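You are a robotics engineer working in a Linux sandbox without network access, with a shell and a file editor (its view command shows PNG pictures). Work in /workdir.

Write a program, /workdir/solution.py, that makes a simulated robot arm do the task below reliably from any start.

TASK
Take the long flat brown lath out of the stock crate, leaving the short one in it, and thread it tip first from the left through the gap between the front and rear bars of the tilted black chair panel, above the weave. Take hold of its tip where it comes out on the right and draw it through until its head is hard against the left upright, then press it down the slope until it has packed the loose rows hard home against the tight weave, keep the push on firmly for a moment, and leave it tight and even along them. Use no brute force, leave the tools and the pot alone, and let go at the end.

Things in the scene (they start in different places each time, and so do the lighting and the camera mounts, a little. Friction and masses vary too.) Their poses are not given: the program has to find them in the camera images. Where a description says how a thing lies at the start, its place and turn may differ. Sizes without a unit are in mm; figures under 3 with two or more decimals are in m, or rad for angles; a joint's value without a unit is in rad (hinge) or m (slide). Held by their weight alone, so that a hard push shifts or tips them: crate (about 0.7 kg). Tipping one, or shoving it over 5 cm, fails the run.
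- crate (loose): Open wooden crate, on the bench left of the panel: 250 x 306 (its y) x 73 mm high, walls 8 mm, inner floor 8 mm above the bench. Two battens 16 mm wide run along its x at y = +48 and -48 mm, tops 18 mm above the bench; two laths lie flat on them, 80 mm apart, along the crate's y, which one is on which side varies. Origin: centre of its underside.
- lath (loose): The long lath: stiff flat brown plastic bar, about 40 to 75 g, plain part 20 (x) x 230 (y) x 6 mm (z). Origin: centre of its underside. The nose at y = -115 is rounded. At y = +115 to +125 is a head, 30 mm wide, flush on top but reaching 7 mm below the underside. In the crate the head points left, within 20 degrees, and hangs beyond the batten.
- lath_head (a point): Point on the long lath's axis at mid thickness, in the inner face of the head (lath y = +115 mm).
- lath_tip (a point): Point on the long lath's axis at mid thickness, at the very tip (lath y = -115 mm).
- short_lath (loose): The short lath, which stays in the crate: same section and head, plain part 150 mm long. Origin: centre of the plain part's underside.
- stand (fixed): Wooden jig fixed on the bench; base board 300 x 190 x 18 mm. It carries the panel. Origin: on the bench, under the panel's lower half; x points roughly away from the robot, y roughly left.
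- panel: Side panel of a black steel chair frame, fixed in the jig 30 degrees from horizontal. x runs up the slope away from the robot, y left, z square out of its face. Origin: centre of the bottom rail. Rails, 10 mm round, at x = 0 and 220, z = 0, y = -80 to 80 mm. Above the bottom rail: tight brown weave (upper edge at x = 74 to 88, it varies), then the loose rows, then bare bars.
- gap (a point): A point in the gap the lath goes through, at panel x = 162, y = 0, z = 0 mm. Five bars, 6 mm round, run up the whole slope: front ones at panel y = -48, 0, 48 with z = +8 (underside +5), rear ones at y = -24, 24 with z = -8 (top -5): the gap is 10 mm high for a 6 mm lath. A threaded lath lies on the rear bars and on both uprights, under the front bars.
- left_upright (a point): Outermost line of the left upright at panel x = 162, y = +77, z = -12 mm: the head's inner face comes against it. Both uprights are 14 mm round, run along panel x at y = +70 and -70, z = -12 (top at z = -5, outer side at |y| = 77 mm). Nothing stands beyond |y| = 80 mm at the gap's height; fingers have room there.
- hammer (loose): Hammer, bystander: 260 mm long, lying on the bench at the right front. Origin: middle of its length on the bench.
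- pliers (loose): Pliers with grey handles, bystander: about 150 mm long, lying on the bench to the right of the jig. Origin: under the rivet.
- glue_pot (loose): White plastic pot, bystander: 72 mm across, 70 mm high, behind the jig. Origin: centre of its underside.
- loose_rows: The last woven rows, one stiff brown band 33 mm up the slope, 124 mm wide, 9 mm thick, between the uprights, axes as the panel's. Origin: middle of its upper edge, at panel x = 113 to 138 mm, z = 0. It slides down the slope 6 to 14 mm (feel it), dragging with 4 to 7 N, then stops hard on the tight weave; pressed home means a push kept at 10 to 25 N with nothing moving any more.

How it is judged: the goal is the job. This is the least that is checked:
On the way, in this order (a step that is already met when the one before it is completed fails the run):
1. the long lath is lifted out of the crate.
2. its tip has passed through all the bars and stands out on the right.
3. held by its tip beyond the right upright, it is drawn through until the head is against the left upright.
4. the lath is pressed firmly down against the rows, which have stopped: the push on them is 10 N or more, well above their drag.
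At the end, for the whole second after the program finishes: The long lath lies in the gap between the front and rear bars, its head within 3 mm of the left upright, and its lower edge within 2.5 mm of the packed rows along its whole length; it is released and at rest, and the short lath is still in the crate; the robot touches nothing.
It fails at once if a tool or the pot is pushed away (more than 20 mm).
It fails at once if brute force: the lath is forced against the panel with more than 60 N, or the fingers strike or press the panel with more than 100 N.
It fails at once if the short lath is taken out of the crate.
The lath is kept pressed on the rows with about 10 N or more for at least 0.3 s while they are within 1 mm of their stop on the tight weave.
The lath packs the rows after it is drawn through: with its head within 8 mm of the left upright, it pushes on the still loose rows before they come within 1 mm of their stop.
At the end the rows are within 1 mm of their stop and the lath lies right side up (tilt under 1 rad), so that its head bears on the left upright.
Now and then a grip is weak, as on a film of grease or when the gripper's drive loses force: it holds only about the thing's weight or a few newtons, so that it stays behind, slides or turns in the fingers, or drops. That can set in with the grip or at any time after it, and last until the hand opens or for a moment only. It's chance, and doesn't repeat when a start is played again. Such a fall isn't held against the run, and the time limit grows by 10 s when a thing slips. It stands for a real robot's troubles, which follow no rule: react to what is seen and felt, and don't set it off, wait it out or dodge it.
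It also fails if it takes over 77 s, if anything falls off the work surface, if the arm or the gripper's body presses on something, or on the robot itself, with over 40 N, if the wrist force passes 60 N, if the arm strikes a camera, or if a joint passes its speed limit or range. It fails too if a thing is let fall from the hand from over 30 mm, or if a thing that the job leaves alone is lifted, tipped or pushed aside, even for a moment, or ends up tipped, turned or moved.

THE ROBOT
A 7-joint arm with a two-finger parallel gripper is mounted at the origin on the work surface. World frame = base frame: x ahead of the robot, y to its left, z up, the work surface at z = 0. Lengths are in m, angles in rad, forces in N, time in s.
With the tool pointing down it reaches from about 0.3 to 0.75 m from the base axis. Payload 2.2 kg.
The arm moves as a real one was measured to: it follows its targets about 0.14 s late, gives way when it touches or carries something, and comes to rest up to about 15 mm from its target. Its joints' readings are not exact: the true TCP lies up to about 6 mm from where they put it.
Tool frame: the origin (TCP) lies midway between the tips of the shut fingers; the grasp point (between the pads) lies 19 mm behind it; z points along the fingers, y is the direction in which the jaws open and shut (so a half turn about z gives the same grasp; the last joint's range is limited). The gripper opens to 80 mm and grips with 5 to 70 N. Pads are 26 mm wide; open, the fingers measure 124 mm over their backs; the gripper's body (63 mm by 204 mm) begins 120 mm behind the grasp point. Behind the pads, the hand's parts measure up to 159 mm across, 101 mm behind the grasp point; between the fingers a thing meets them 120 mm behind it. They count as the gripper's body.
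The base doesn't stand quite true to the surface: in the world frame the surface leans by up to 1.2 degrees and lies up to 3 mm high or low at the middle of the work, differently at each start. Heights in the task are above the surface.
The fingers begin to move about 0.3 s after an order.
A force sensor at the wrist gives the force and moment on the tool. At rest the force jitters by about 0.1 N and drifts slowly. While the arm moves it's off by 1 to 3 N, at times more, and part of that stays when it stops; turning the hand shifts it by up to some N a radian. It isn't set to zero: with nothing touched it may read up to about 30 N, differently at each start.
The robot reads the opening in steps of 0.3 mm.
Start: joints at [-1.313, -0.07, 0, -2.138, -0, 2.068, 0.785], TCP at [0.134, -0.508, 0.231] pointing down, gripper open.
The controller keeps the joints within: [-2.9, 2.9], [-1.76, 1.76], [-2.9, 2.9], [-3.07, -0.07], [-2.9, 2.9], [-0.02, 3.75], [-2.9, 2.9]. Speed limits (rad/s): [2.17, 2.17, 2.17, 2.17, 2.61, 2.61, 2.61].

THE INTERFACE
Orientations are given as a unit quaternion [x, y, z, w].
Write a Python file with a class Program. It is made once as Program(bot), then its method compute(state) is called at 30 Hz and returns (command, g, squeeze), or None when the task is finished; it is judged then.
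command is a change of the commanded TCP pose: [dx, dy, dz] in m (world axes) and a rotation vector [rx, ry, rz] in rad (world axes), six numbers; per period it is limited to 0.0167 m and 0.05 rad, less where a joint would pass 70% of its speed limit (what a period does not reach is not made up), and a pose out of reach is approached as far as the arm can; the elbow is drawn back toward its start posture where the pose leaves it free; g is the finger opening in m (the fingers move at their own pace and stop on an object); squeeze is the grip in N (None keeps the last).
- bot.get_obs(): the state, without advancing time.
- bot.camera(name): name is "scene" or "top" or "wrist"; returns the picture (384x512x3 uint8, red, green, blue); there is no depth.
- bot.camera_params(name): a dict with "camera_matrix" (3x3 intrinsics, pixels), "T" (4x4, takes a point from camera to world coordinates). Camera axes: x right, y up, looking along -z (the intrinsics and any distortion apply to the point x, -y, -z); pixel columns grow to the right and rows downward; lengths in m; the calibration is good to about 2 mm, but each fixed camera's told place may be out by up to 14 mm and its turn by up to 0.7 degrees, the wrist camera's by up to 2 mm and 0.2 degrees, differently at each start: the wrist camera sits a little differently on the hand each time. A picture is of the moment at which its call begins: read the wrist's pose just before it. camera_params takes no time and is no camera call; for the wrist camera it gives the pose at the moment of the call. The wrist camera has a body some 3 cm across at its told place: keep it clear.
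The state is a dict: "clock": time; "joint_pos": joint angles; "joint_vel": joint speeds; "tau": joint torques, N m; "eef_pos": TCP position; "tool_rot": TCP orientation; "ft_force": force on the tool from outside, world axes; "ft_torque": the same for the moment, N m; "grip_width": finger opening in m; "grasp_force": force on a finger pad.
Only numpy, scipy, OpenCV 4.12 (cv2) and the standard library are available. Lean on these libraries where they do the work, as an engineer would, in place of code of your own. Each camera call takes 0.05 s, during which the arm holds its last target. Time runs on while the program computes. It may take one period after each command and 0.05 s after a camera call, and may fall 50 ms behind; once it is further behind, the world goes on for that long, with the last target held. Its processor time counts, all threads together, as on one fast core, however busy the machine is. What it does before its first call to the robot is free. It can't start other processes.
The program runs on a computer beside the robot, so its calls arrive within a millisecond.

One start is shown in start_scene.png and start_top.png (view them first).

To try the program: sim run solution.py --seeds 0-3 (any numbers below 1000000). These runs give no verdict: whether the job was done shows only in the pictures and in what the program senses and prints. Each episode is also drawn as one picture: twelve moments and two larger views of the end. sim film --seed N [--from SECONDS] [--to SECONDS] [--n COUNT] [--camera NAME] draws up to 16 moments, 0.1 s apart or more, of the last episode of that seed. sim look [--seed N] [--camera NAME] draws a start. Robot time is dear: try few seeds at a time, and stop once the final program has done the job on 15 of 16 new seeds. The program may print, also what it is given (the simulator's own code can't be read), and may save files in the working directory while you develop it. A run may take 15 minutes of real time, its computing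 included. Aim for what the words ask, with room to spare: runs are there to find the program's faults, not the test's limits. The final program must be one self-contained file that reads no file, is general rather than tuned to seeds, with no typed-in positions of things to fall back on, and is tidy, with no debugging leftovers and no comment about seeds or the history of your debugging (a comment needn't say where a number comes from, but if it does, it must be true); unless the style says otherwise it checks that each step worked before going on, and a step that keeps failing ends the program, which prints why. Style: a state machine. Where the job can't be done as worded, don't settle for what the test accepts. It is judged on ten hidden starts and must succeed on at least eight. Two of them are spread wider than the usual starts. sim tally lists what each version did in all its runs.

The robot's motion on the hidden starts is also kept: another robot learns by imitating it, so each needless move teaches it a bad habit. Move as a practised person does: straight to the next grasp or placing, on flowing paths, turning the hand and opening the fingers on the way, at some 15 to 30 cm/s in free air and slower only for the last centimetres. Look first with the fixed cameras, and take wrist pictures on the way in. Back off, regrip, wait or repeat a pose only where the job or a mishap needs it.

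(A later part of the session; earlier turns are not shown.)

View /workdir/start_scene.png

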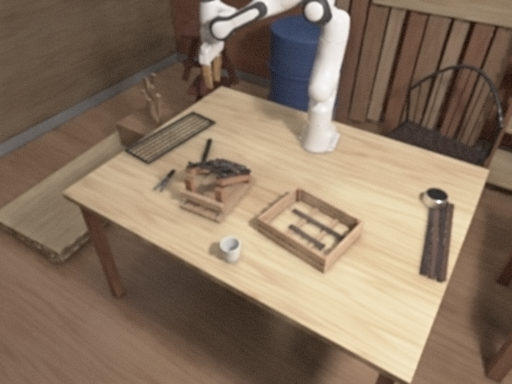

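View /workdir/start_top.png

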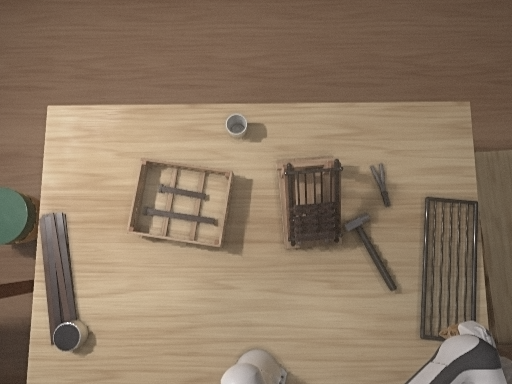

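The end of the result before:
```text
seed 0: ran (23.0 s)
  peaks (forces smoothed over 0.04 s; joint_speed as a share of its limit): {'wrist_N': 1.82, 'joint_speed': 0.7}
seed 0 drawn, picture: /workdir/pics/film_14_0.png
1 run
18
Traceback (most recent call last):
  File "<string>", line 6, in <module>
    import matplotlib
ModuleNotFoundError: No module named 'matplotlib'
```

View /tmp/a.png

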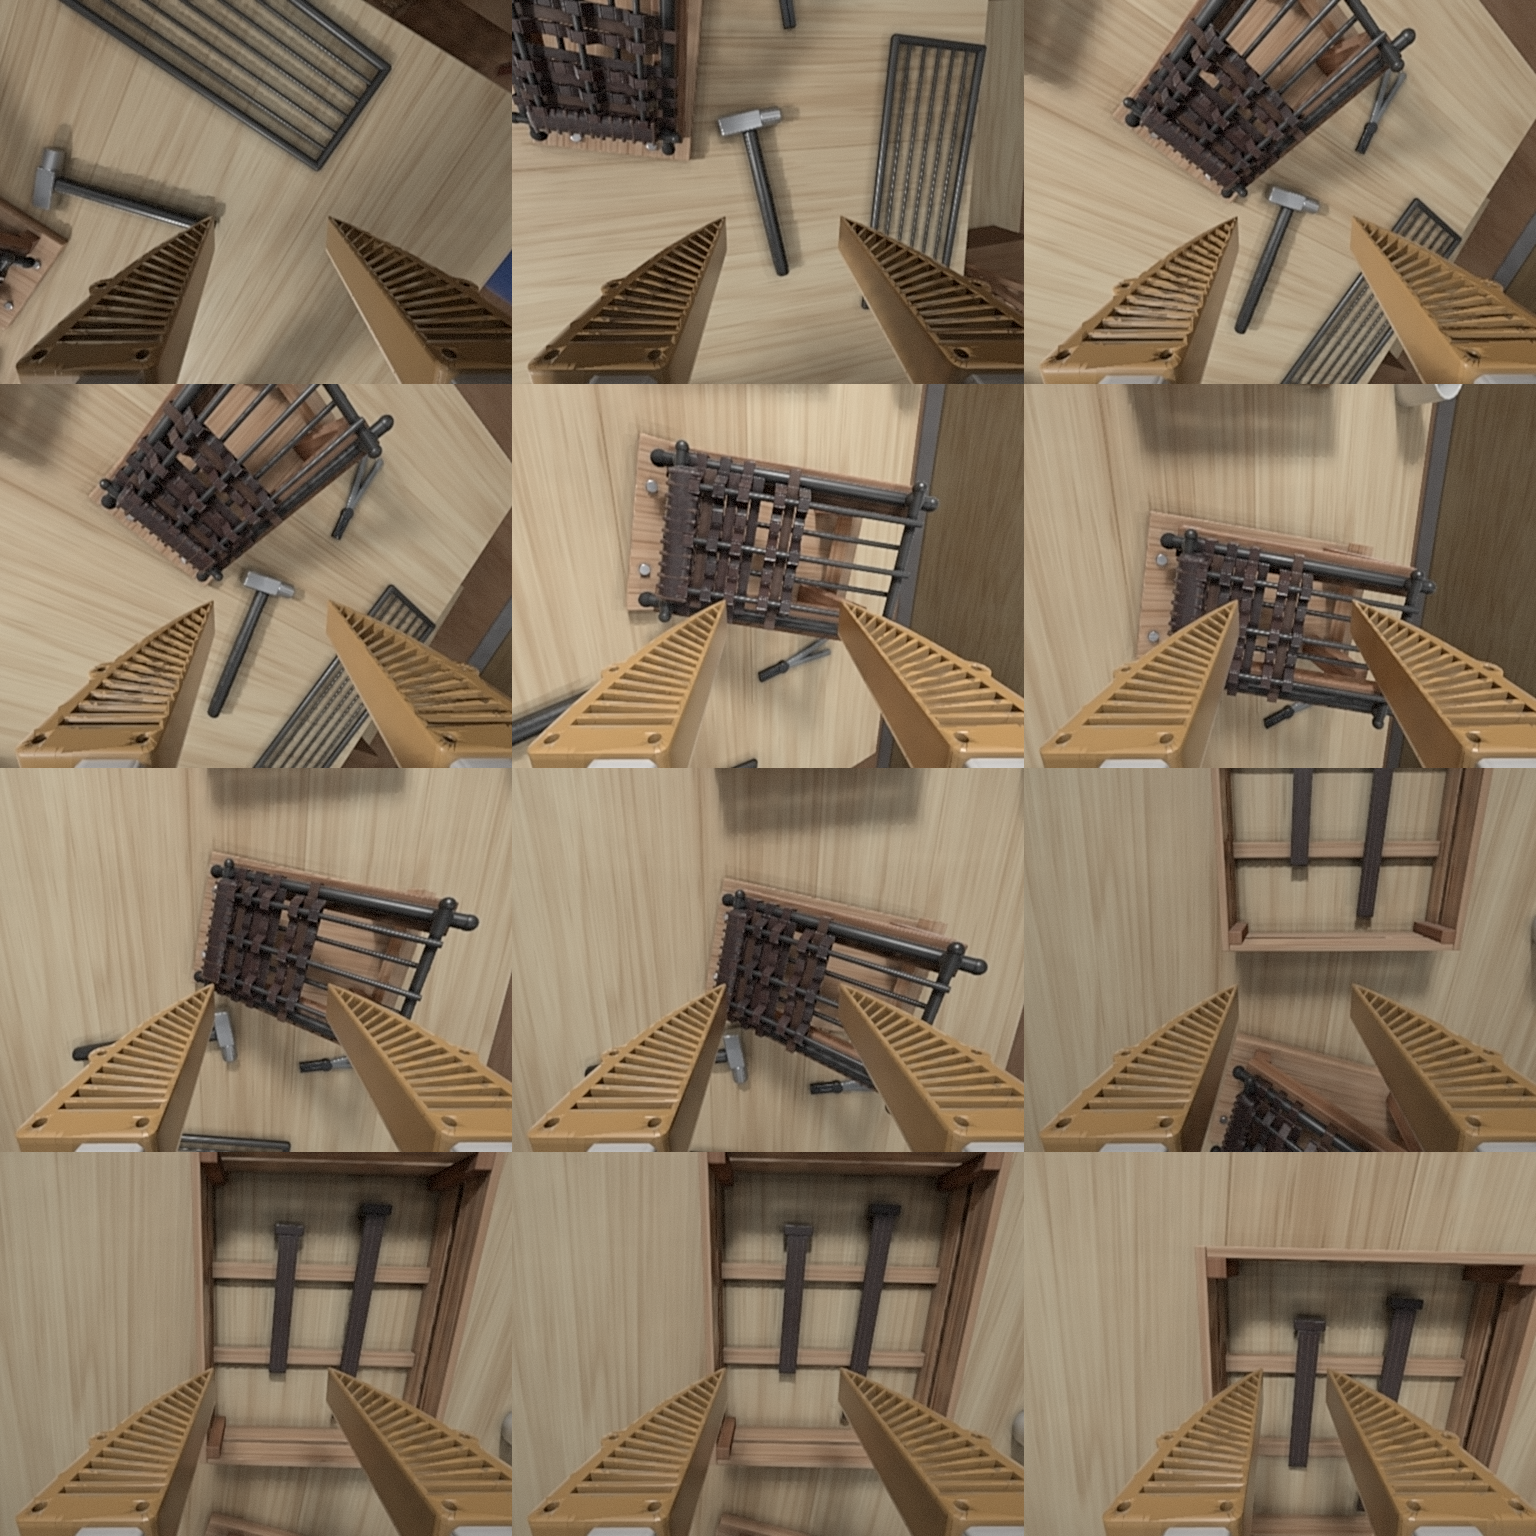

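```bash
cd /workdir; python3 -c "
import pickle,cv2,numpy as np
from scipy.spatial.transform import Rotation as Ro
np.set_printoptions(precision=2,suppress=True,linewidth=200)
log,pics=pickle.load(open('d/survey.pkl','rb'))
for st,p,q in log[::8]:
  print('%.2f'%st['clock'],st['eef_pos']*1e3,(st['eef_pos']-p)*1e3,np.degrees((Ro.from_quat(st['tool_rot'])*Ro.from_quat(q).inv()).as_rotvec()),st['ft_force'],st['ft_torque'],st['joint_pos'])
np.set_printoptions(precision=5)
for o,p,im in pics[::3]:
  H=np.eye(4);H[:3,:3]=Ro.from_quat(o['tool_rot']).as_matrix();H[:3,3]=o['eef_pos'];print((np.linalg.inv(H)@p['T'])[:3].ravel())
cv2.imwrite('/tmp/a.png',cv2.resize(pics[4][2][:280,100:,::-1],None,fx=4,fy=4,interpolation=cv2.INTER_CUBIC))
"
```

View /tmp/a.png

```text
0.00 [ 133.83 -507.56  231.27] [-0.01 -0.01 -0.  ] [ 0. -0. -0.] [ 2.35  4.28 -7.15] [ 0.14 -0.01  0.04] [-1.31 -0.07  0.   -2.14 -0.    2.07  0.79]
0.27 [ 134.06 -507.5   231.26] [-4.3  -3.63 -0.27] [ 0.27 -0.1  -1.51] [ 2.09  4.05 -7.13] [0.14 0.02 0.04] [-1.31 -0.07  0.   -2.14 -0.    2.07  0.79]
0.53 [ 144.88 -502.6   228.94] [-14.39 -15.76  -3.83] [ 1.66 -0.44 -5.89] [ 1.45  4.36 -7.97] [0.09 0.07 0.03] [-1.3  -0.07  0.01 -2.14  0.    2.07  0.76]
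0.80 [ 178.35 -483.29  227.49] [-21.84 -29.78  -7.71] [  3.06  -0.99 -10.39] [ 1.12  3.89 -7.8 ] [0.09 0.08 0.03] [-1.26 -0.11  0.05 -2.19 -0.    2.1   0.68]
1.12 [ 228.68 -442.93  232.19] [-28.01 -35.45  -6.35] [  3.67  -1.13 -13.45] [ 0.54  4.14 -7.34] [0.19 0.12 0.  ] [-1.18 -0.2   0.1  -2.29 -0.02  2.15  0.54]
1.38 [ 290.71 -391.68  235.7 ] [-28.71 -35.3   -6.57] [  3.95  -1.09 -14.79] [ 2.27  5.36 -7.27] [0.37 0.06 0.03] [-1.06 -0.28  0.16 -2.38 -0.03  2.21  0.37]
1.65 [ 351.57 -336.93  239.73] [-25.71 -27.69  -5.96] [  3.57  -0.9  -13.5 ] [ 1.9   5.01 -6.81] [0.49 0.15 0.04] [-0.93 -0.33  0.21 -2.43 -0.05  2.27  0.19]
1.97 [ 400.92 -292.24  243.28] [-19.6  -18.22  -4.97] [ 2.74 -0.56 -9.81] [ 1.88  3.17 -7.68] [0.47 0.28 0.01] [-0.81 -0.34  0.23 -2.45 -0.07  2.32  0.03]
2.23 [ 431.37 -262.22  247.89] [-12.56  -7.28  -1.75] [ 1.72 -0.42 -5.88] [ 1.41  4.41 -7.26] [0.55 0.31 0.06] [-0.73 -0.34  0.24 -2.45 -0.09  2.35 -0.08]
2.50 [ 444.34 -247.61  250.17] [-5.6   2.43  0.17] [ 0.79 -0.16 -2.24] [ 1.34  3.64 -7.62] [0.53 0.35 0.04] [-0.69 -0.34  0.24 -2.45 -0.1   2.36 -0.14]
2.82 [ 446.02 -246.25  249.9 ] [-3.98  3.75 -0.1 ] [ 0.47  0.03 -1.11] [ 1.46  3.37 -7.51] [0.51 0.37 0.01] [-0.68 -0.34  0.23 -2.45 -0.11  2.37 -0.15]
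3.08 [ 445.8  -246.8   249.76] [-4.2   3.2  -0.24] [ 0.47  0.07 -0.93] [ 1.64  3.55 -7.48] [0.5  0.37 0.  ] [-0.67 -0.34  0.22 -2.45 -0.12  2.37 -0.15]
3.40 [ 445.91 -246.75  249.79] [-4.39  3.07  0.09] [ 0.52  0.15 -1.05] [ 1.42  3.46 -7.32] [0.49 0.38 0.  ] [-0.65 -0.33  0.21 -2.45 -0.12  2.37 -0.15]
3.67 [ 450.16 -246.96  250.23] [-5.93 -0.62  6.32] [ 0.92  1.05 -5.81] [ 1.22  3.53 -7.17] [0.5  0.42 0.  ] [-0.63 -0.33  0.19 -2.45 -0.12  2.38 -0.17]
3.93 [ 461.29 -246.82  242.13] [-8.54 -8.72 11.96] [  0.69   2.39 -11.2 ] [ 0.95  3.71 -7.66] [ 0.46  0.56 -0.02] [-0.58 -0.33  0.13 -2.5  -0.11  2.5  -0.36]
4.20 [ 474.81 -236.87  226.15] [-11.2   -8.47  12.16] [  1.22   2.68 -12.4 ] [ 1.81  2.86 -6.76] [0.31 0.78 0.04] [-0.46 -0.33 -0.01 -2.59  0.02  2.67 -0.76]
4.47 [ 486.36 -226.53  211.24] [-10.75  -4.79   8.34] [ 1.32  2.02 -8.64] [ 1.42  3.48 -7.82] [0.09 0.96 0.03] [-0.27 -0.3  -0.2  -2.62  0.23  2.77 -1.24]
4.73 [ 492.25 -220.06  200.  ] [-7.75 -0.06 -0.  ] [ 0.7   1.07 -2.72] [ 1.95  2.6  -7.49] [-0.05  1.01  0.05] [-0.14 -0.28 -0.33 -2.62  0.37  2.8  -1.53]
5.00 [ 493.04 -218.22  198.07] [-6.96  1.78 -1.93] [ 0.35  0.84 -0.97] [ 1.69  2.99 -7.36] [-0.08  1.01  0.04] [-0.12 -0.27 -0.35 -2.62  0.39  2.8  -1.59]
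5.27 [ 493.18 -218.05  198.14] [-6.82  1.95 -1.86] [ 0.39  0.73 -0.83] [ 1.77  2.66 -7.28] [-0.09  1.01  0.03] [-0.12 -0.27 -0.35 -2.62  0.4   2.8  -1.6 ]
5.58 [ 494.28 -215.82  198.41] [-5.72  1.34 -1.59] [ 0.51  0.62 -0.7 ] [ 1.67  2.71 -7.39] [-0.08  1.01  0.03] [-0.12 -0.27 -0.34 -2.62  0.41  2.8  -1.6 ]
5.85 [ 498.77 -206.96  199.61] [ -1.23 -17.08  -0.39] [0.19 0.55 0.23] [ 1.9   2.19 -7.39] [-0.16  1.   -0.01] [-0.12 -0.27 -0.32 -2.62  0.41  2.8  -1.6 ]
6.12 [ 506.86 -174.72  195.05] [  6.86 -21.67  -4.95] [0.35 0.76 0.3 ] [ 1.89  2.91 -7.53] [-0.11  0.99  0.03] [-0.13 -0.27 -0.23 -2.65  0.41  2.83 -1.53]
6.38 [ 508.92 -141.61  192.05] [ 8.92 -1.58 -7.95] [0.62 0.88 0.33] [ 1.99  3.46 -7.42] [-0.03  0.98  0.08] [-0.13 -0.29 -0.16 -2.68  0.4   2.86 -1.44]
6.65 [ 506.61 -137.34  193.69] [ 6.61  2.66 -6.31] [0.61 0.72 0.26] [ 1.88  2.94 -7.45] [-0.11  1.01  0.03] [-0.14 -0.3  -0.15 -2.7   0.39  2.86 -1.43]
6.92 [ 506.19 -138.33  193.87] [ 6.19  1.67 -6.13] [0.54 0.72 0.2 ] [ 1.62  3.22 -7.54] [-0.08  1.03  0.04] [-0.14 -0.31 -0.15 -2.7   0.39  2.86 -1.43]
7.23 [ 506.15 -138.36  193.83] [ 6.15  3.77 -7.59] [ 0.48 -0.29  0.2 ] [ 1.76  3.46 -7.56] [-0.07  0.99  0.04] [-0.14 -0.31 -0.15 -2.7   0.39  2.86 -1.43]
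7.50 [ 498.08 -141.57  193.54] [ -1.92  21.02 -21.52] [ 0.38 -6.58  0.48] [ 1.45  3.76 -8.42] [-0.04  0.95  0.06] [-0.19 -0.31 -0.12 -2.66  0.28  2.76 -1.35]
7.77 [ 485.85 -161.43  224.85] [-14.15  28.78  -8.63] [ 0.63 -8.86  0.6 ] [ 1.14  3.52 -6.76] [-0.08  0.47  0.01] [-0.28 -0.27 -0.08 -2.44  0.11  2.39 -1.23]
8.03 [ 490.68 -186.35  243.48] [-9.32 13.62  3.5 ] [ 0.48 -3.59  0.34] [ 2.24  2.4  -6.68] [-0.13  0.04 -0.02] [-0.31 -0.13 -0.07 -2.18  0.03  2.11 -1.18]
8.30 [ 500.38 -194.37  235.14] [ 0.38  5.63 -4.86] [ 0.58 -0.75  0.27] [ 2.3   2.76 -7.44] [-0.13 -0.1  -0.02] [-0.31 -0.05 -0.07 -2.1   0.01  2.06 -1.17]
8.57 [ 500.58 -194.49  235.02] [ 0.58  5.51 -4.98] [ 0.6  -0.54  0.29] [ 1.88  3.06 -7.11] [-0.09 -0.05 -0.03] [-0.31 -0.04 -0.06 -2.1   0.01  2.06 -1.17]
8.88 [ 500.66 -194.59  235.32] [ 0.71  3.37 -4.22] [ 0.58 -0.55  0.25] [ 1.66  2.92 -7.29] [-0.1  -0.06 -0.02] [-0.32 -0.04 -0.06 -2.1   0.01  2.06 -1.17]
9.15 [ 502.53 -188.58  235.2 ] [  3.25 -17.18   1.64] [ 0.59 -0.46 -0.11] [ 1.81  2.4  -6.84] [-0.16 -0.04 -0.04] [-0.32 -0.04 -0.05 -2.1   0.01  2.06 -1.16]
9.47 [ 506.   -142.64  222.25] [  8.35 -36.71   3.41] [ 0.78  0.75 -0.51] [ 2.29  2.71 -7.37] [-0.05 -0.15 -0.04] [-0.3  -0.05  0.02 -2.13  0.01  2.07 -1.09]
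9.73 [506.06 -74.81 206.37] [ 10.75 -62.32   8.56] [ 0.39  1.08 -0.83] [ 1.96  1.8  -7.2 ] [-0.21 -0.14 -0.03] [-0.24 -0.07  0.09 -2.2   0.01  2.11 -0.98]
10.00 [501.09  25.94 185.98] [  8.2  -58.44   9.96] [-0.32  0.91 -0.56] [ 2.08  4.12 -8.1 ] [-0.03 -0.15 -0.03] [-0.13 -0.08  0.19 -2.26  0.01  2.17 -0.81]
10.32 [488.89 120.73 171.29] [ -2.15 -37.86  11.97] [-0.48  0.25 -0.23] [ 1.68  2.39 -6.86] [-0.04 -0.09 -0.03] [-0.02 -0.06  0.27 -2.29  0.01  2.22 -0.64]
10.58 [481.85 173.6  155.85] [ -8.28 -21.11   4.66] [ 0.11  0.35 -0.28] [ 1.56  3.44 -7.08] [ 0.02 -0.07 -0.04] [ 0.05 -0.02  0.3  -2.28  0.01  2.26 -0.55]
10.90 [481.67 199.35 149.  ] [-8.33 -0.65 -1.  ] [0.35 0.65 0.04] [ 2.01  3.38 -7.3 ] [-0.03 -0.1  -0.03] [ 0.1   0.02  0.29 -2.25  0.    2.26 -0.51]
11.17 [483.64 197.87 149.2 ] [-6.36 -2.13 -0.8 ] [ 0.38  0.6  -0.2 ] [ 1.41  2.82 -7.52] [-0.12 -0.12 -0.05] [ 0.11  0.03  0.27 -2.25  0.    2.26 -0.51]
11.43 [483.69 197.83 149.17] [-6.31 -2.17 -0.83] [ 0.35  0.59 -0.19] [ 1.62  3.08 -7.51] [-0.07 -0.11 -0.02] [ 0.14  0.03  0.25 -2.25  0.    2.26 -0.51]
11.75 [483.47 198.29 149.03] [-5.84 -9.52  3.37] [ 0.32  0.59 -0.13] [ 1.87  2.27 -7.25] [-0.14 -0.12 -0.03] [ 0.16  0.03  0.23 -2.25  0.    2.27 -0.51]
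12.02 [481.24 214.77 141.67] [ -4.76 -30.23  16.67] [ 0.37  0.41 -0.16] [ 1.84  1.47 -7.25] [-0.19 -0.13 -0.03] [ 0.2   0.05  0.22 -2.24 -0.    2.29 -0.48]
12.28 [476.02 255.93 118.64] [ -6.67 -26.27  14.3 ] [ 0.25  0.41 -0.11] [ 1.94  3.21 -7.48] [-0.06 -0.1  -0.01] [ 0.27  0.12  0.22 -2.22 -0.03  2.33 -0.38]
12.55 [472.76 286.22  99.87] [-9.24 -3.78 -0.13] [0.3  0.86 0.05] [ 1.67  4.05 -7.17] [ 0.03 -0.09 -0.03] [ 0.32  0.19  0.22 -2.18 -0.04  2.35 -0.33]
12.82 [476.15 287.56  98.29] [-5.85 -2.44 -1.71] [ 0.26  0.8  -0.14] [ 1.98  2.96 -7.35] [-0.09 -0.14 -0.03] [ 0.34  0.2   0.2  -2.17 -0.04  2.35 -0.33]
13.08 [477.47 286.46  98.47] [-4.53 -3.54 -1.53] [ 0.11  0.66 -0.22] [ 2.05  2.86 -6.96] [-0.09 -0.13 -0.04] [ 0.36  0.2   0.18 -2.16 -0.04  2.35 -0.33]
13.35 [477.6  286.23  98.25] [-4.4  -3.77 -1.75] [-0.06  0.58 -0.17] [ 1.75  2.77 -7.01] [-0.08 -0.11 -0.03] [ 0.37  0.2   0.17 -2.16 -0.04  2.35 -0.33]
13.67 [478.07 285.63  98.13] [-3.93 -4.37 -1.79] [-0.23  0.49 -0.17] [ 1.72  2.93 -7.23] [-0.07 -0.1  -0.03] [ 0.39  0.2   0.15 -2.16 -0.04  2.35 -0.33]
13.93 [478.3  285.15  97.97] [-3.7  -4.85  0.58] [-0.35  0.43 -0.17] [ 1.62  3.14 -6.96] [-0.08 -0.11 -0.01] [ 0.4   0.2   0.14 -2.16 -0.04  2.35 -0.33]
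14.20 [478.75 284.93  96.76] [-3.25 -5.07  4.15] [-0.45  0.36 -0.16] [ 1.72  3.11 -6.99] [-0.06 -0.1  -0.03] [ 0.41  0.2   0.13 -2.16 -0.04  2.36 -0.33]
14.47 [479.32 285.03  92.15] [-2.68 -4.97  2.06] [-0.51  0.36 -0.16] [ 1.96  2.78 -7.  ] [-0.08 -0.11 -0.02] [ 0.42  0.21  0.12 -2.16 -0.04  2.36 -0.33]
14.73 [479.56 284.74  90.17] [-2.44 -5.26  0.17] [-0.61  0.35 -0.16] [ 1.85  2.9  -7.22] [-0.07 -0.1  -0.03] [ 0.43  0.22  0.11 -2.16 -0.04  2.37 -0.33]
15.05 [479.8  284.46  90.09] [-2.2  -5.54 -0.1 ] [-0.71  0.28 -0.15] [ 1.87  2.85 -7.08] [-0.04 -0.12 -0.02] [ 0.44  0.22  0.1  -2.16 -0.04  2.37 -0.33]
15.32 [479.96 284.14  90.02] [-2.04 -5.86 -3.16] [-0.79  0.24 -0.15] [ 1.83  2.73 -7.02] [-0.06 -0.11 -0.03] [ 0.45  0.22  0.09 -2.16 -0.04  2.37 -0.33]
15.58 [480.96 284.4   90.74] [-1.04 -5.6  -7.16] [-0.81  0.11 -0.14] [ 1.92  2.57 -7.26] [-0.07 -0.09 -0.03] [ 0.46  0.22  0.08 -2.16 -0.04  2.37 -0.33]
15.85 [483.47 285.56  92.83] [ 1.47 -4.44 -7.14] [-0.72 -0.18 -0.14] [ 1.63  3.07 -7.14] [-0.05 -0.07 -0.03] [ 0.46  0.22  0.08 -2.16 -0.04  2.37 -0.33]
16.12 [484.09 285.86  93.34] [ 2.09 -4.14 -6.66] [-0.71 -0.26 -0.18] [ 1.72  3.22 -7.29] [-0.05 -0.08 -0.03] [ 0.47  0.22  0.07 -2.15 -0.04  2.37 -0.33]
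16.43 [484.07 285.86  93.29] [ 2.07 -3.79 -6.71] [-0.73 -0.26 -0.23] [ 1.5   2.96 -7.08] [-0.02 -0.08 -0.02] [ 0.48  0.22  0.06 -2.15 -0.04  2.37 -0.33]
16.70 [484.55 285.    93.26] [ 2.55 -1.23 -6.74] [-0.75 -0.27 -0.35] [ 1.46  3.34 -7.33] [-0.03 -0.07 -0.03] [ 0.48  0.22  0.06 -2.15 -0.04  2.37 -0.33]
16.97 [486.4  281.79  93.22] [ 4.4   0.16 -6.78] [-0.82 -0.3  -0.71] [ 1.58  2.61 -7.29] [-0.06 -0.08 -0.03] [ 0.48  0.22  0.05 -2.15 -0.04  2.37 -0.33]
17.23 [488.05 278.91  93.19] [ 6.05 -1.09 -6.81] [-0.86 -0.32 -1.01] [ 1.77  2.77 -7.04] [-0.05 -0.08 -0.03] [ 0.48  0.22  0.05 -2.15 -0.04  2.37 -0.33]
17.50 [488.3  278.44  93.17] [ 6.3  -1.56 -6.83] [-0.87 -0.32 -1.04] [ 1.66  2.67 -7.36] [-0.07 -0.08 -0.02] [ 0.48  0.22  0.04 -2.15 -0.04  2.37 -0.33]
17.82 [488.16 278.67  93.16] [ 6.16 -1.91 -6.84] [-0.87 -0.32 -1.04] [ 1.48  2.76 -7.48] [-0.05 -0.08 -0.02] [ 0.49  0.22  0.04 -2.15 -0.04  2.37 -0.33]
18.08 [487.55 279.73  93.15] [ 5.55 -4.65 -6.85] [-0.86 -0.31 -0.96] [ 2.09  3.03 -7.28] [-0.05 -0.09 -0.04] [ 0.49  0.22  0.04 -2.15 -0.03  2.37 -0.33]
18.35 [485.54 283.18  93.15] [ 3.54 -5.6  -6.85] [-0.81 -0.28 -0.63] [ 1.97  2.58 -7.23] [-0.06 -0.09 -0.03] [ 0.5   0.22  0.04 -2.15 -0.03  2.37 -0.33]
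18.62 [484.01 285.8   93.15] [ 2.01 -4.2  -6.85] [-0.78 -0.27 -0.38] [ 1.74  2.94 -6.96] [-0.04 -0.07 -0.02] [ 0.5   0.22  0.04 -2.15 -0.03  2.37 -0.33]
18.88 [484.02 285.9   93.19] [ 2.02 -4.1  -6.81] [-0.78 -0.28 -0.39] [ 2.06  2.85 -7.14] [-0.05 -0.09 -0.01] [ 0.5   0.22  0.04 -2.15 -0.03  2.37 -0.33]
19.20 [484.14 285.78  93.22] [ 1.28 -4.22 -6.78] [-0.79 -0.28 -0.42] [ 2.02  2.71 -7.16] [-0.06 -0.08 -0.04] [ 0.51  0.22  0.03 -2.15 -0.03  2.37 -0.33]
19.47 [485.74 285.6   94.22] [-1.26 -4.4  -5.78] [-0.74 -0.42 -0.52] [ 1.6   2.92 -7.3 ] [-0.05 -0.05 -0.03] [ 0.51  0.22  0.03 -2.15 -0.03  2.37 -0.33]
19.73 [489.06 284.83  96.76] [-2.07 -5.17 -3.24] [-0.69 -0.59 -0.74] [ 1.77  3.09 -6.88] [-0.05 -0.08 -0.03] [ 0.51  0.22  0.03 -2.15 -0.03  2.36 -0.33]
20.00 [491.17 284.35  98.64] [-0.83 -5.65 -1.36] [-0.68 -0.68 -0.89] [ 1.87  3.14 -7.13] [-0.03 -0.07 -0.02] [ 0.51  0.22  0.02 -2.14 -0.03  2.36 -0.33]
20.27 [491.34 284.27  98.8 ] [-0.66 -5.73 -1.2 ] [-0.67 -0.68 -0.91] [ 1.81  3.31 -7.19] [-0.05 -0.08 -0.04] [ 0.51  0.22  0.02 -2.14 -0.03  2.36 -0.33]
20.58 [491.27 284.34  98.79] [ 0.49 -5.66 -1.21] [-0.67 -0.67 -0.92] [ 1.89  3.26 -7.12] [-0.04 -0.07 -0.05] [ 0.51  0.22  0.02 -2.14 -0.03  2.36 -0.33]
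20.85 [490.49 285.27  98.73] [ 4.11 -4.73 -1.27] [-0.67 -0.63 -0.82] [ 1.85  2.86 -6.91] [-0.05 -0.08 -0.02] [ 0.51  0.22  0.02 -2.14 -0.03  2.36 -0.33]
21.12 [488.94 287.21  98.63] [ 6.36 -2.79 -1.37] [-0.68 -0.56 -0.62] [ 1.85  3.11 -7.3 ] [-0.05 -0.07 -0.02] [ 0.51  0.22  0.02 -2.14 -0.03  2.36 -0.33]
21.38 [488.06 288.34  98.57] [ 6.06 -1.66 -1.43] [-0.68 -0.52 -0.51] [ 1.76  3.19 -7.05] [-0.05 -0.06 -0.03] [ 0.52  0.22  0.02 -2.14 -0.03  2.36 -0.33]
[ 0.00015  0.96413  0.26542  0.07788  1.      -0.00001 -0.0005  -0.01047 -0.00047  0.26542 -0.96413 -0.18588]
[ 0.00015  0.96413  0.26542  0.07788  1.      -0.00001 -0.0005  -0.01047 -0.00047  0.26542 -0.96413 -0.18588]
[ 0.00014  0.96413  0.26543  0.07788  1.      -0.00001 -0.0005  -0.01046 -0.00048  0.26543 -0.96413 -0.18588]
[ 0.00014  0.96413  0.26543  0.07788  1.      -0.00001 -0.0005  -0.01047 -0.00047  0.26543 -0.96413 -0.18588]
[ 0.00014  0.96413  0.26542  0.07788  1.      -0.00001 -0.0005  -0.01047 -0.00047  0.26542 -0.96413 -0.18588]
[ 0.00014  0.96413  0.26543  0.07788  1.      -0.00001 -0.00049 -0.01047 -0.00047  0.26543 -0.96413 -0.18588]
```

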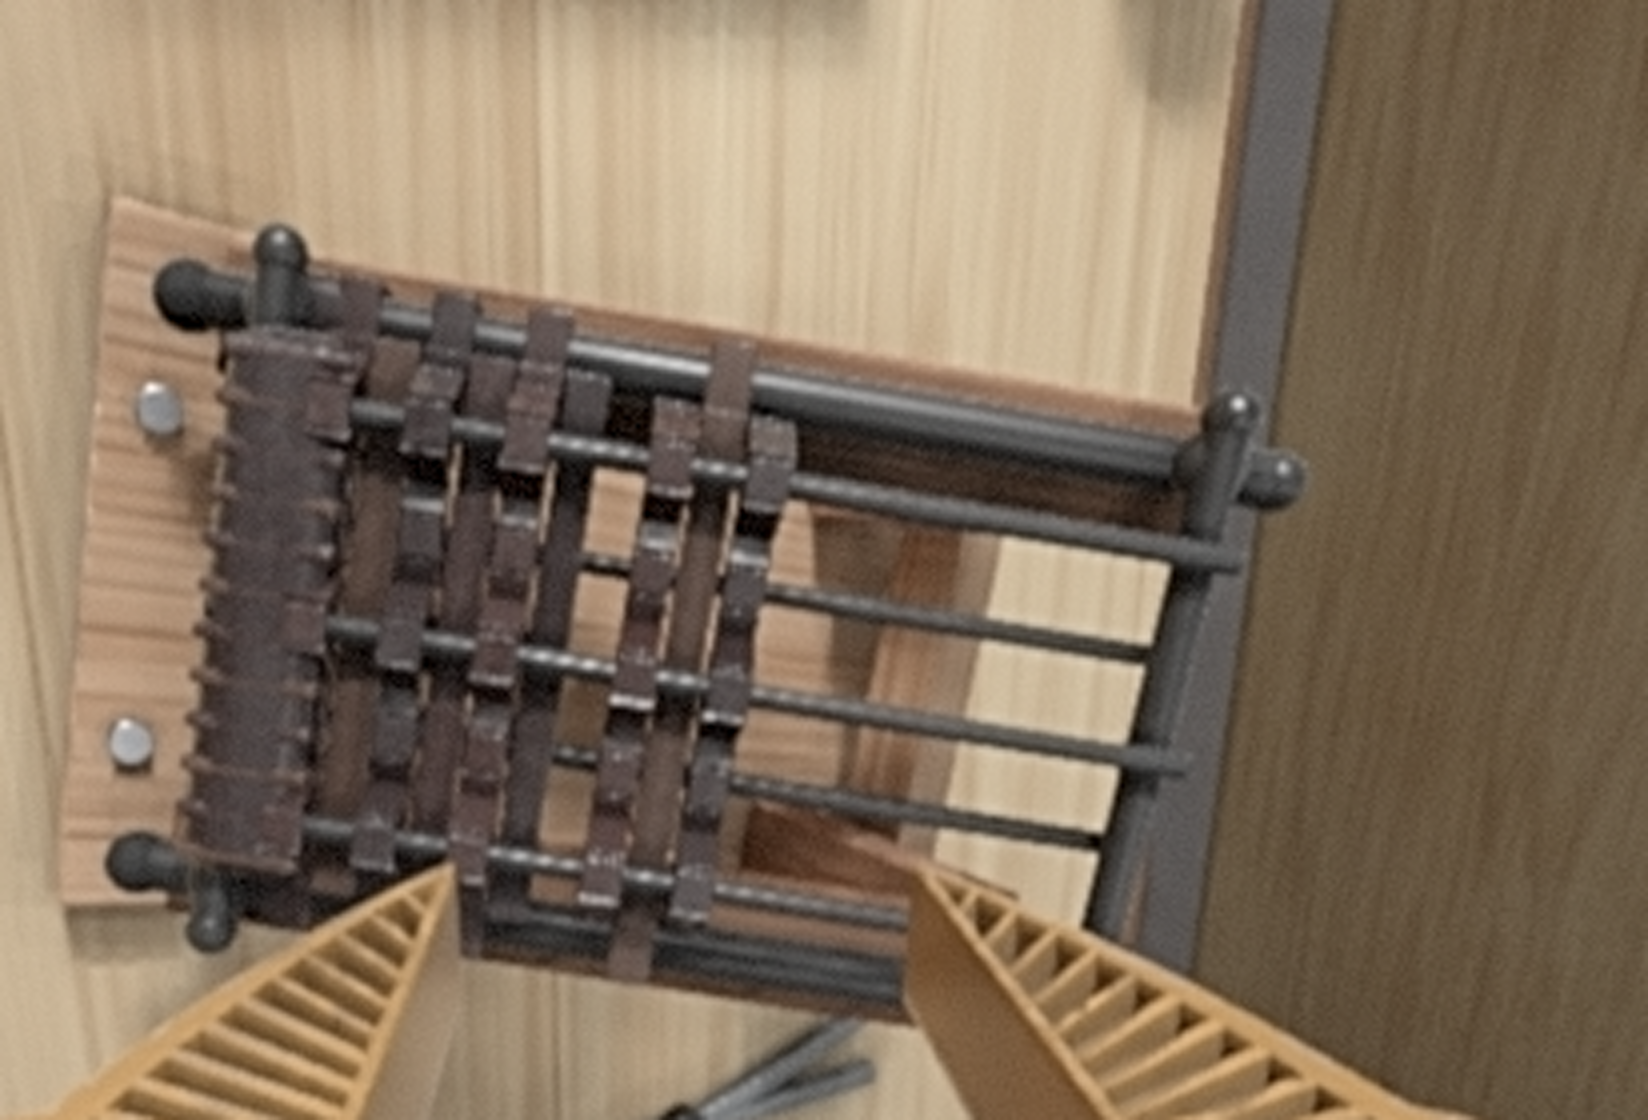

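```bash
cd /workdir; cat > vis.py <<'E'
import numpy as np, cv2
from scipy.spatial.transform import Rotation as Ro
from scipy import ndimage
MM=1e-3
SLOPE=np.radians(30)
def pose(R,p):
    T=np.eye(4);T[:3,:3]=R;T[:3,3]=p;return T
def rot(v): return cv2.Rodrigues(np.asarray(v,float))[0]
def apply(T,p): return np.asarray(p)@T[:3,:3].T+T[:3,3]
def unit(v): return v/np.linalg.norm(v,axis=-1,keepdims=True)
class View:
    def __init__(s,params,rgb,hand=None,opening=0):
        s.K,s.T=params['camera_matrix'],params['T'];s.eye=s.T[:3,3];s.rgb=rgb
        f=rgb.astype(np.float32)
        s.wood=cv2.GaussianBlur(f[...,0]-0.5*f[...,2],(0,0),.6)
        s.free=np.zeros(rgb.shape[:2],np.uint8);s.free[4:-4,4:-4]=1
        if hand is not None:
            for side in(-1,1):
                pts=np.array([(x,side*(opening/2+y),z) for x in(-.016,.016) for y,z in((-.002,.003),(.005,.003),(-.002,-.125),(.036,-.07),(.052,-.125))])
                cv2.fillConvexPoly(s.free,cv2.convexHull(s.project(apply(hand,pts)).astype(np.int32)),0)
    def project(s,P):
        c=(P-s.eye)@s.T[:3,:3]*[1,-1,-1];uv=c@s.K.T
        return uv[...,:2]/np.maximum(uv[...,2:],1e-3)
    def sample(s,img,uv,interp=cv2.INTER_LINEAR):
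        return cv2.remap(img,uv.astype(np.float32),None,interp,borderMode=cv2.BORDER_CONSTANT)
def line(a,b,n): return np.linspace(a,b,n)*MM
RODS=[((145,y,z),(208,y,z),3,12) for y,z in((-48,8),(-24,-8),(0,8),(24,-8),(48,8))]+[((145,y,-12),(205,y,-12),7,10) for y in(-70,70)]+[((220,-60,0),(220,60,0),5,24)]
def panel_outline(T,eye):
    e=apply(np.linalg.inv(T),eye);P=[];N=[]
    for a,b,r,n in RODS:
        c=line(a,b,n);nn=unit(np.cross(c[-1]-c[0],e-c))
        for sg in(-1,1):P.append(c+sg*r*MM*nn);N.append(sg*nn)
    for c,r,a0,a1 in KNOBS:
        c=np.array(c)*MM;v=unit(e-c);a=np.radians(np.linspace(a0,a1,7))
        d=np.c_[np.cos(a),np.sin(a),0*a];d=unit(d-np.outer(d@v,v));P.append(c+r*MM*d);N.append(d)
    return np.vstack(P),np.vstack(N)
KNOBS=[]
def edges(view,P,N,reach):
    uv=view.project(P);n=unit(view.project(P+N*MM)-uv)
    t=np.arange(-reach-1,reach+1.01,.5);g=uv[:,None]+t[:,None]*n[:,None]
    prof=view.sample(view.wood,g);ok=view.sample(view.free,g,cv2.INTER_NEAREST).all(1)
    d=(prof[:,2:]-prof[:,:-2]);t=t[1:-1];i=np.arange(len(P))
    k=np.argmax((d*np.exp(-.5*(t/(1.5*reach))**2))[:,1:-1],1)+1
    a,b,c=d[i,k-1],d[i,k],d[i,k+1];ok&=(b>5)&(b>=a)&(b>=c)
    off=t[k]+.25*(a-c)/np.minimum(a-2*b+c,-1e-3)
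    return ok,uv+off[:,None]*n,n,np.minimum(b/20,1)
def fit(views,outline,T0,sig,reaches,T=None):
    T=T0.copy() if T is None else T
    for reach in reaches:
        H=np.diag(1/np.square(sig));x=np.r_[T[:3,3]-T0[:3,3],cv2.Rodrigues(T[:3,:3]@T0[:3,:3].T)[0].ravel()];g=-H@x;rs=[]
        for v in views:
            P,N=outline(T,v.eye);P=apply(T,P);N=N@T[:3,:3].T
            ok,m,n,w=edges(v,P,N,reach);P,m,n,w=P[ok],m[ok],n[ok],w[ok]
            uv=v.project(P);r=((m-uv)*n).sum(1)
            G=np.stack([((v.project(P+e*1e-4)-uv)*n).sum(1)/1e-4 for e in np.eye(3)],1)
            J=np.c_[G,np.cross(P-T[:3,3],G)];w=w/(1+(r/(.3*reach))**2)
            H+=J.T@(J*w[:,None]);g+=J.T@(w*r);rs.append(r)
        dx=np.linalg.solve(H,g);T=pose(rot(dx[3:])@T[:3,:3],T[:3,3]+dx[:3])
    return T,rs,H
def overlay(v,outline,T,k=3):
    im=cv2.resize(v.rgb[...,::-1],None,fx=k,fy=k,interpolation=cv2.INTER_CUBIC)
    im[cv2.resize(v.free,None,fx=k,fy=k)==0]//=2
    P,N=outline(T,v.eye)
    for u in v.project(apply(T,P)):
        if abs(u).max()<2000: cv2.circle(im,tuple(np.round((u+.5)*k-.5).astype(int)),1,(0,255,0),-1)
    return im
def mk(pic):
    o,p,im=pic;return View(p,im,pose(Ro.from_quat(o['tool_rot']).as_matrix(),o['eef_pos']),o['grip_width'])
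E
cat > t1.py <<'E'
from vis import *
import pickle
from scipy.optimize import least_squares
np.set_printoptions(precision=2,suppress=True,linewidth=200)
log,pics=pickle.load(open('d/survey.pkl','rb'));V=[mk(p) for p in pics]
def PT(x): return pose(rot([0,0,x[3]])@rot([0,-SLOPE,0]),x[:3])
obs=[(4,(220,48,8),(100+1210/4,553/4)),(4,(220,0,8),(100+1155/4,762/4)),(4,(0,78,0),(100+280/4,250/4)),(4,(0,-78,0),(100+210/4,930/4)),(4,(220,78,0),(100+1237/4,412/4)),(6,(220,78,0),(447,905-768)),(6,(0,78,0),(229,862-768))]
r=least_squares(lambda x:np.concatenate([V[i].project(apply(PT(x),np.array(p)*MM))-u for i,p,u in obs]),[.4,-.2,.05,0]);print(r.x*1e3,r.fun)
T0=PT(r.x);sig=[.02,.02,.02,.01,.01,.1]
def show(T): return apply(T,[.162,0,0])*1e3,np.degrees(Ro.from_matrix(T[:3,:3]).as_euler('ZYX'))
T,rs,H=fit([V[i] for i in(2,4,5,6,7)],panel_outline,T0,sig,[4,3,2,2,2,1.5,1.5]);print(show(T),T[:3,3]*1e3,[(len(r),np.median(abs(r)).round(2)) for r in rs])
for i in range(2,8):
    T1,rs,H=fit([V[i]],panel_outline,T,sig,[3,2,2,2,1.5,1.5]);print(i,show(T1),[(len(r),np.median(abs(r)).round(2)) for r in rs])
cv2.imwrite('/tmp/a.png',np.vstack([np.hstack([overlay(V[i],panel_outline,T,2) for i in ii]) for ii in((2,4),(5,6))]))
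np.save('d/T0.npy',T)
E
python3 t1.py
```

View /tmp/a.png

```text
[ 446.67 -169.38   80.6  -205.13] [ 1.45 -0.5   2.26 -1.02 -1.05  1.47 -1.33 -3.48 -1.63  2.04  0.51 -0.29 -0.6   1.94]
(array([ 584.47, -199.64,  159.99]), array([-11.66, -30.2 ,   0.4 ])) [ 447.35 -171.34   78.5 ] [(89, np.float64(0.43)), (106, np.float64(0.46)), (36, np.float64(1.08)), (76, np.float64(0.27)), (48, np.float64(0.4))]
2 (array([ 582.61, -199.46,  160.01]), array([-11.73, -30.2 ,   0.47])) [(107, np.float64(0.19))]
3 (array([ 582.52, -199.57,  160.02]), array([-11.65, -30.19,   0.46])) [(99, np.float64(0.19))]
4 (array([ 585.46, -199.4 ,  159.65]), array([-11.53, -30.18,   0.24])) [(119, np.float64(0.38))]
5 (array([ 586.5 , -199.03,  159.06]), array([-11.82, -30.17,   0.21])) [(59, np.float64(0.19))]
6 (array([ 586.03, -200.52,  157.08]), array([-11.86, -30.16,   0.3 ])) [(85, np.float64(0.33))]
7 (array([ 584.08, -199.47,  160.55]), array([-11.82, -30.14,   0.11])) [(43, np.float64(0.37))]
```

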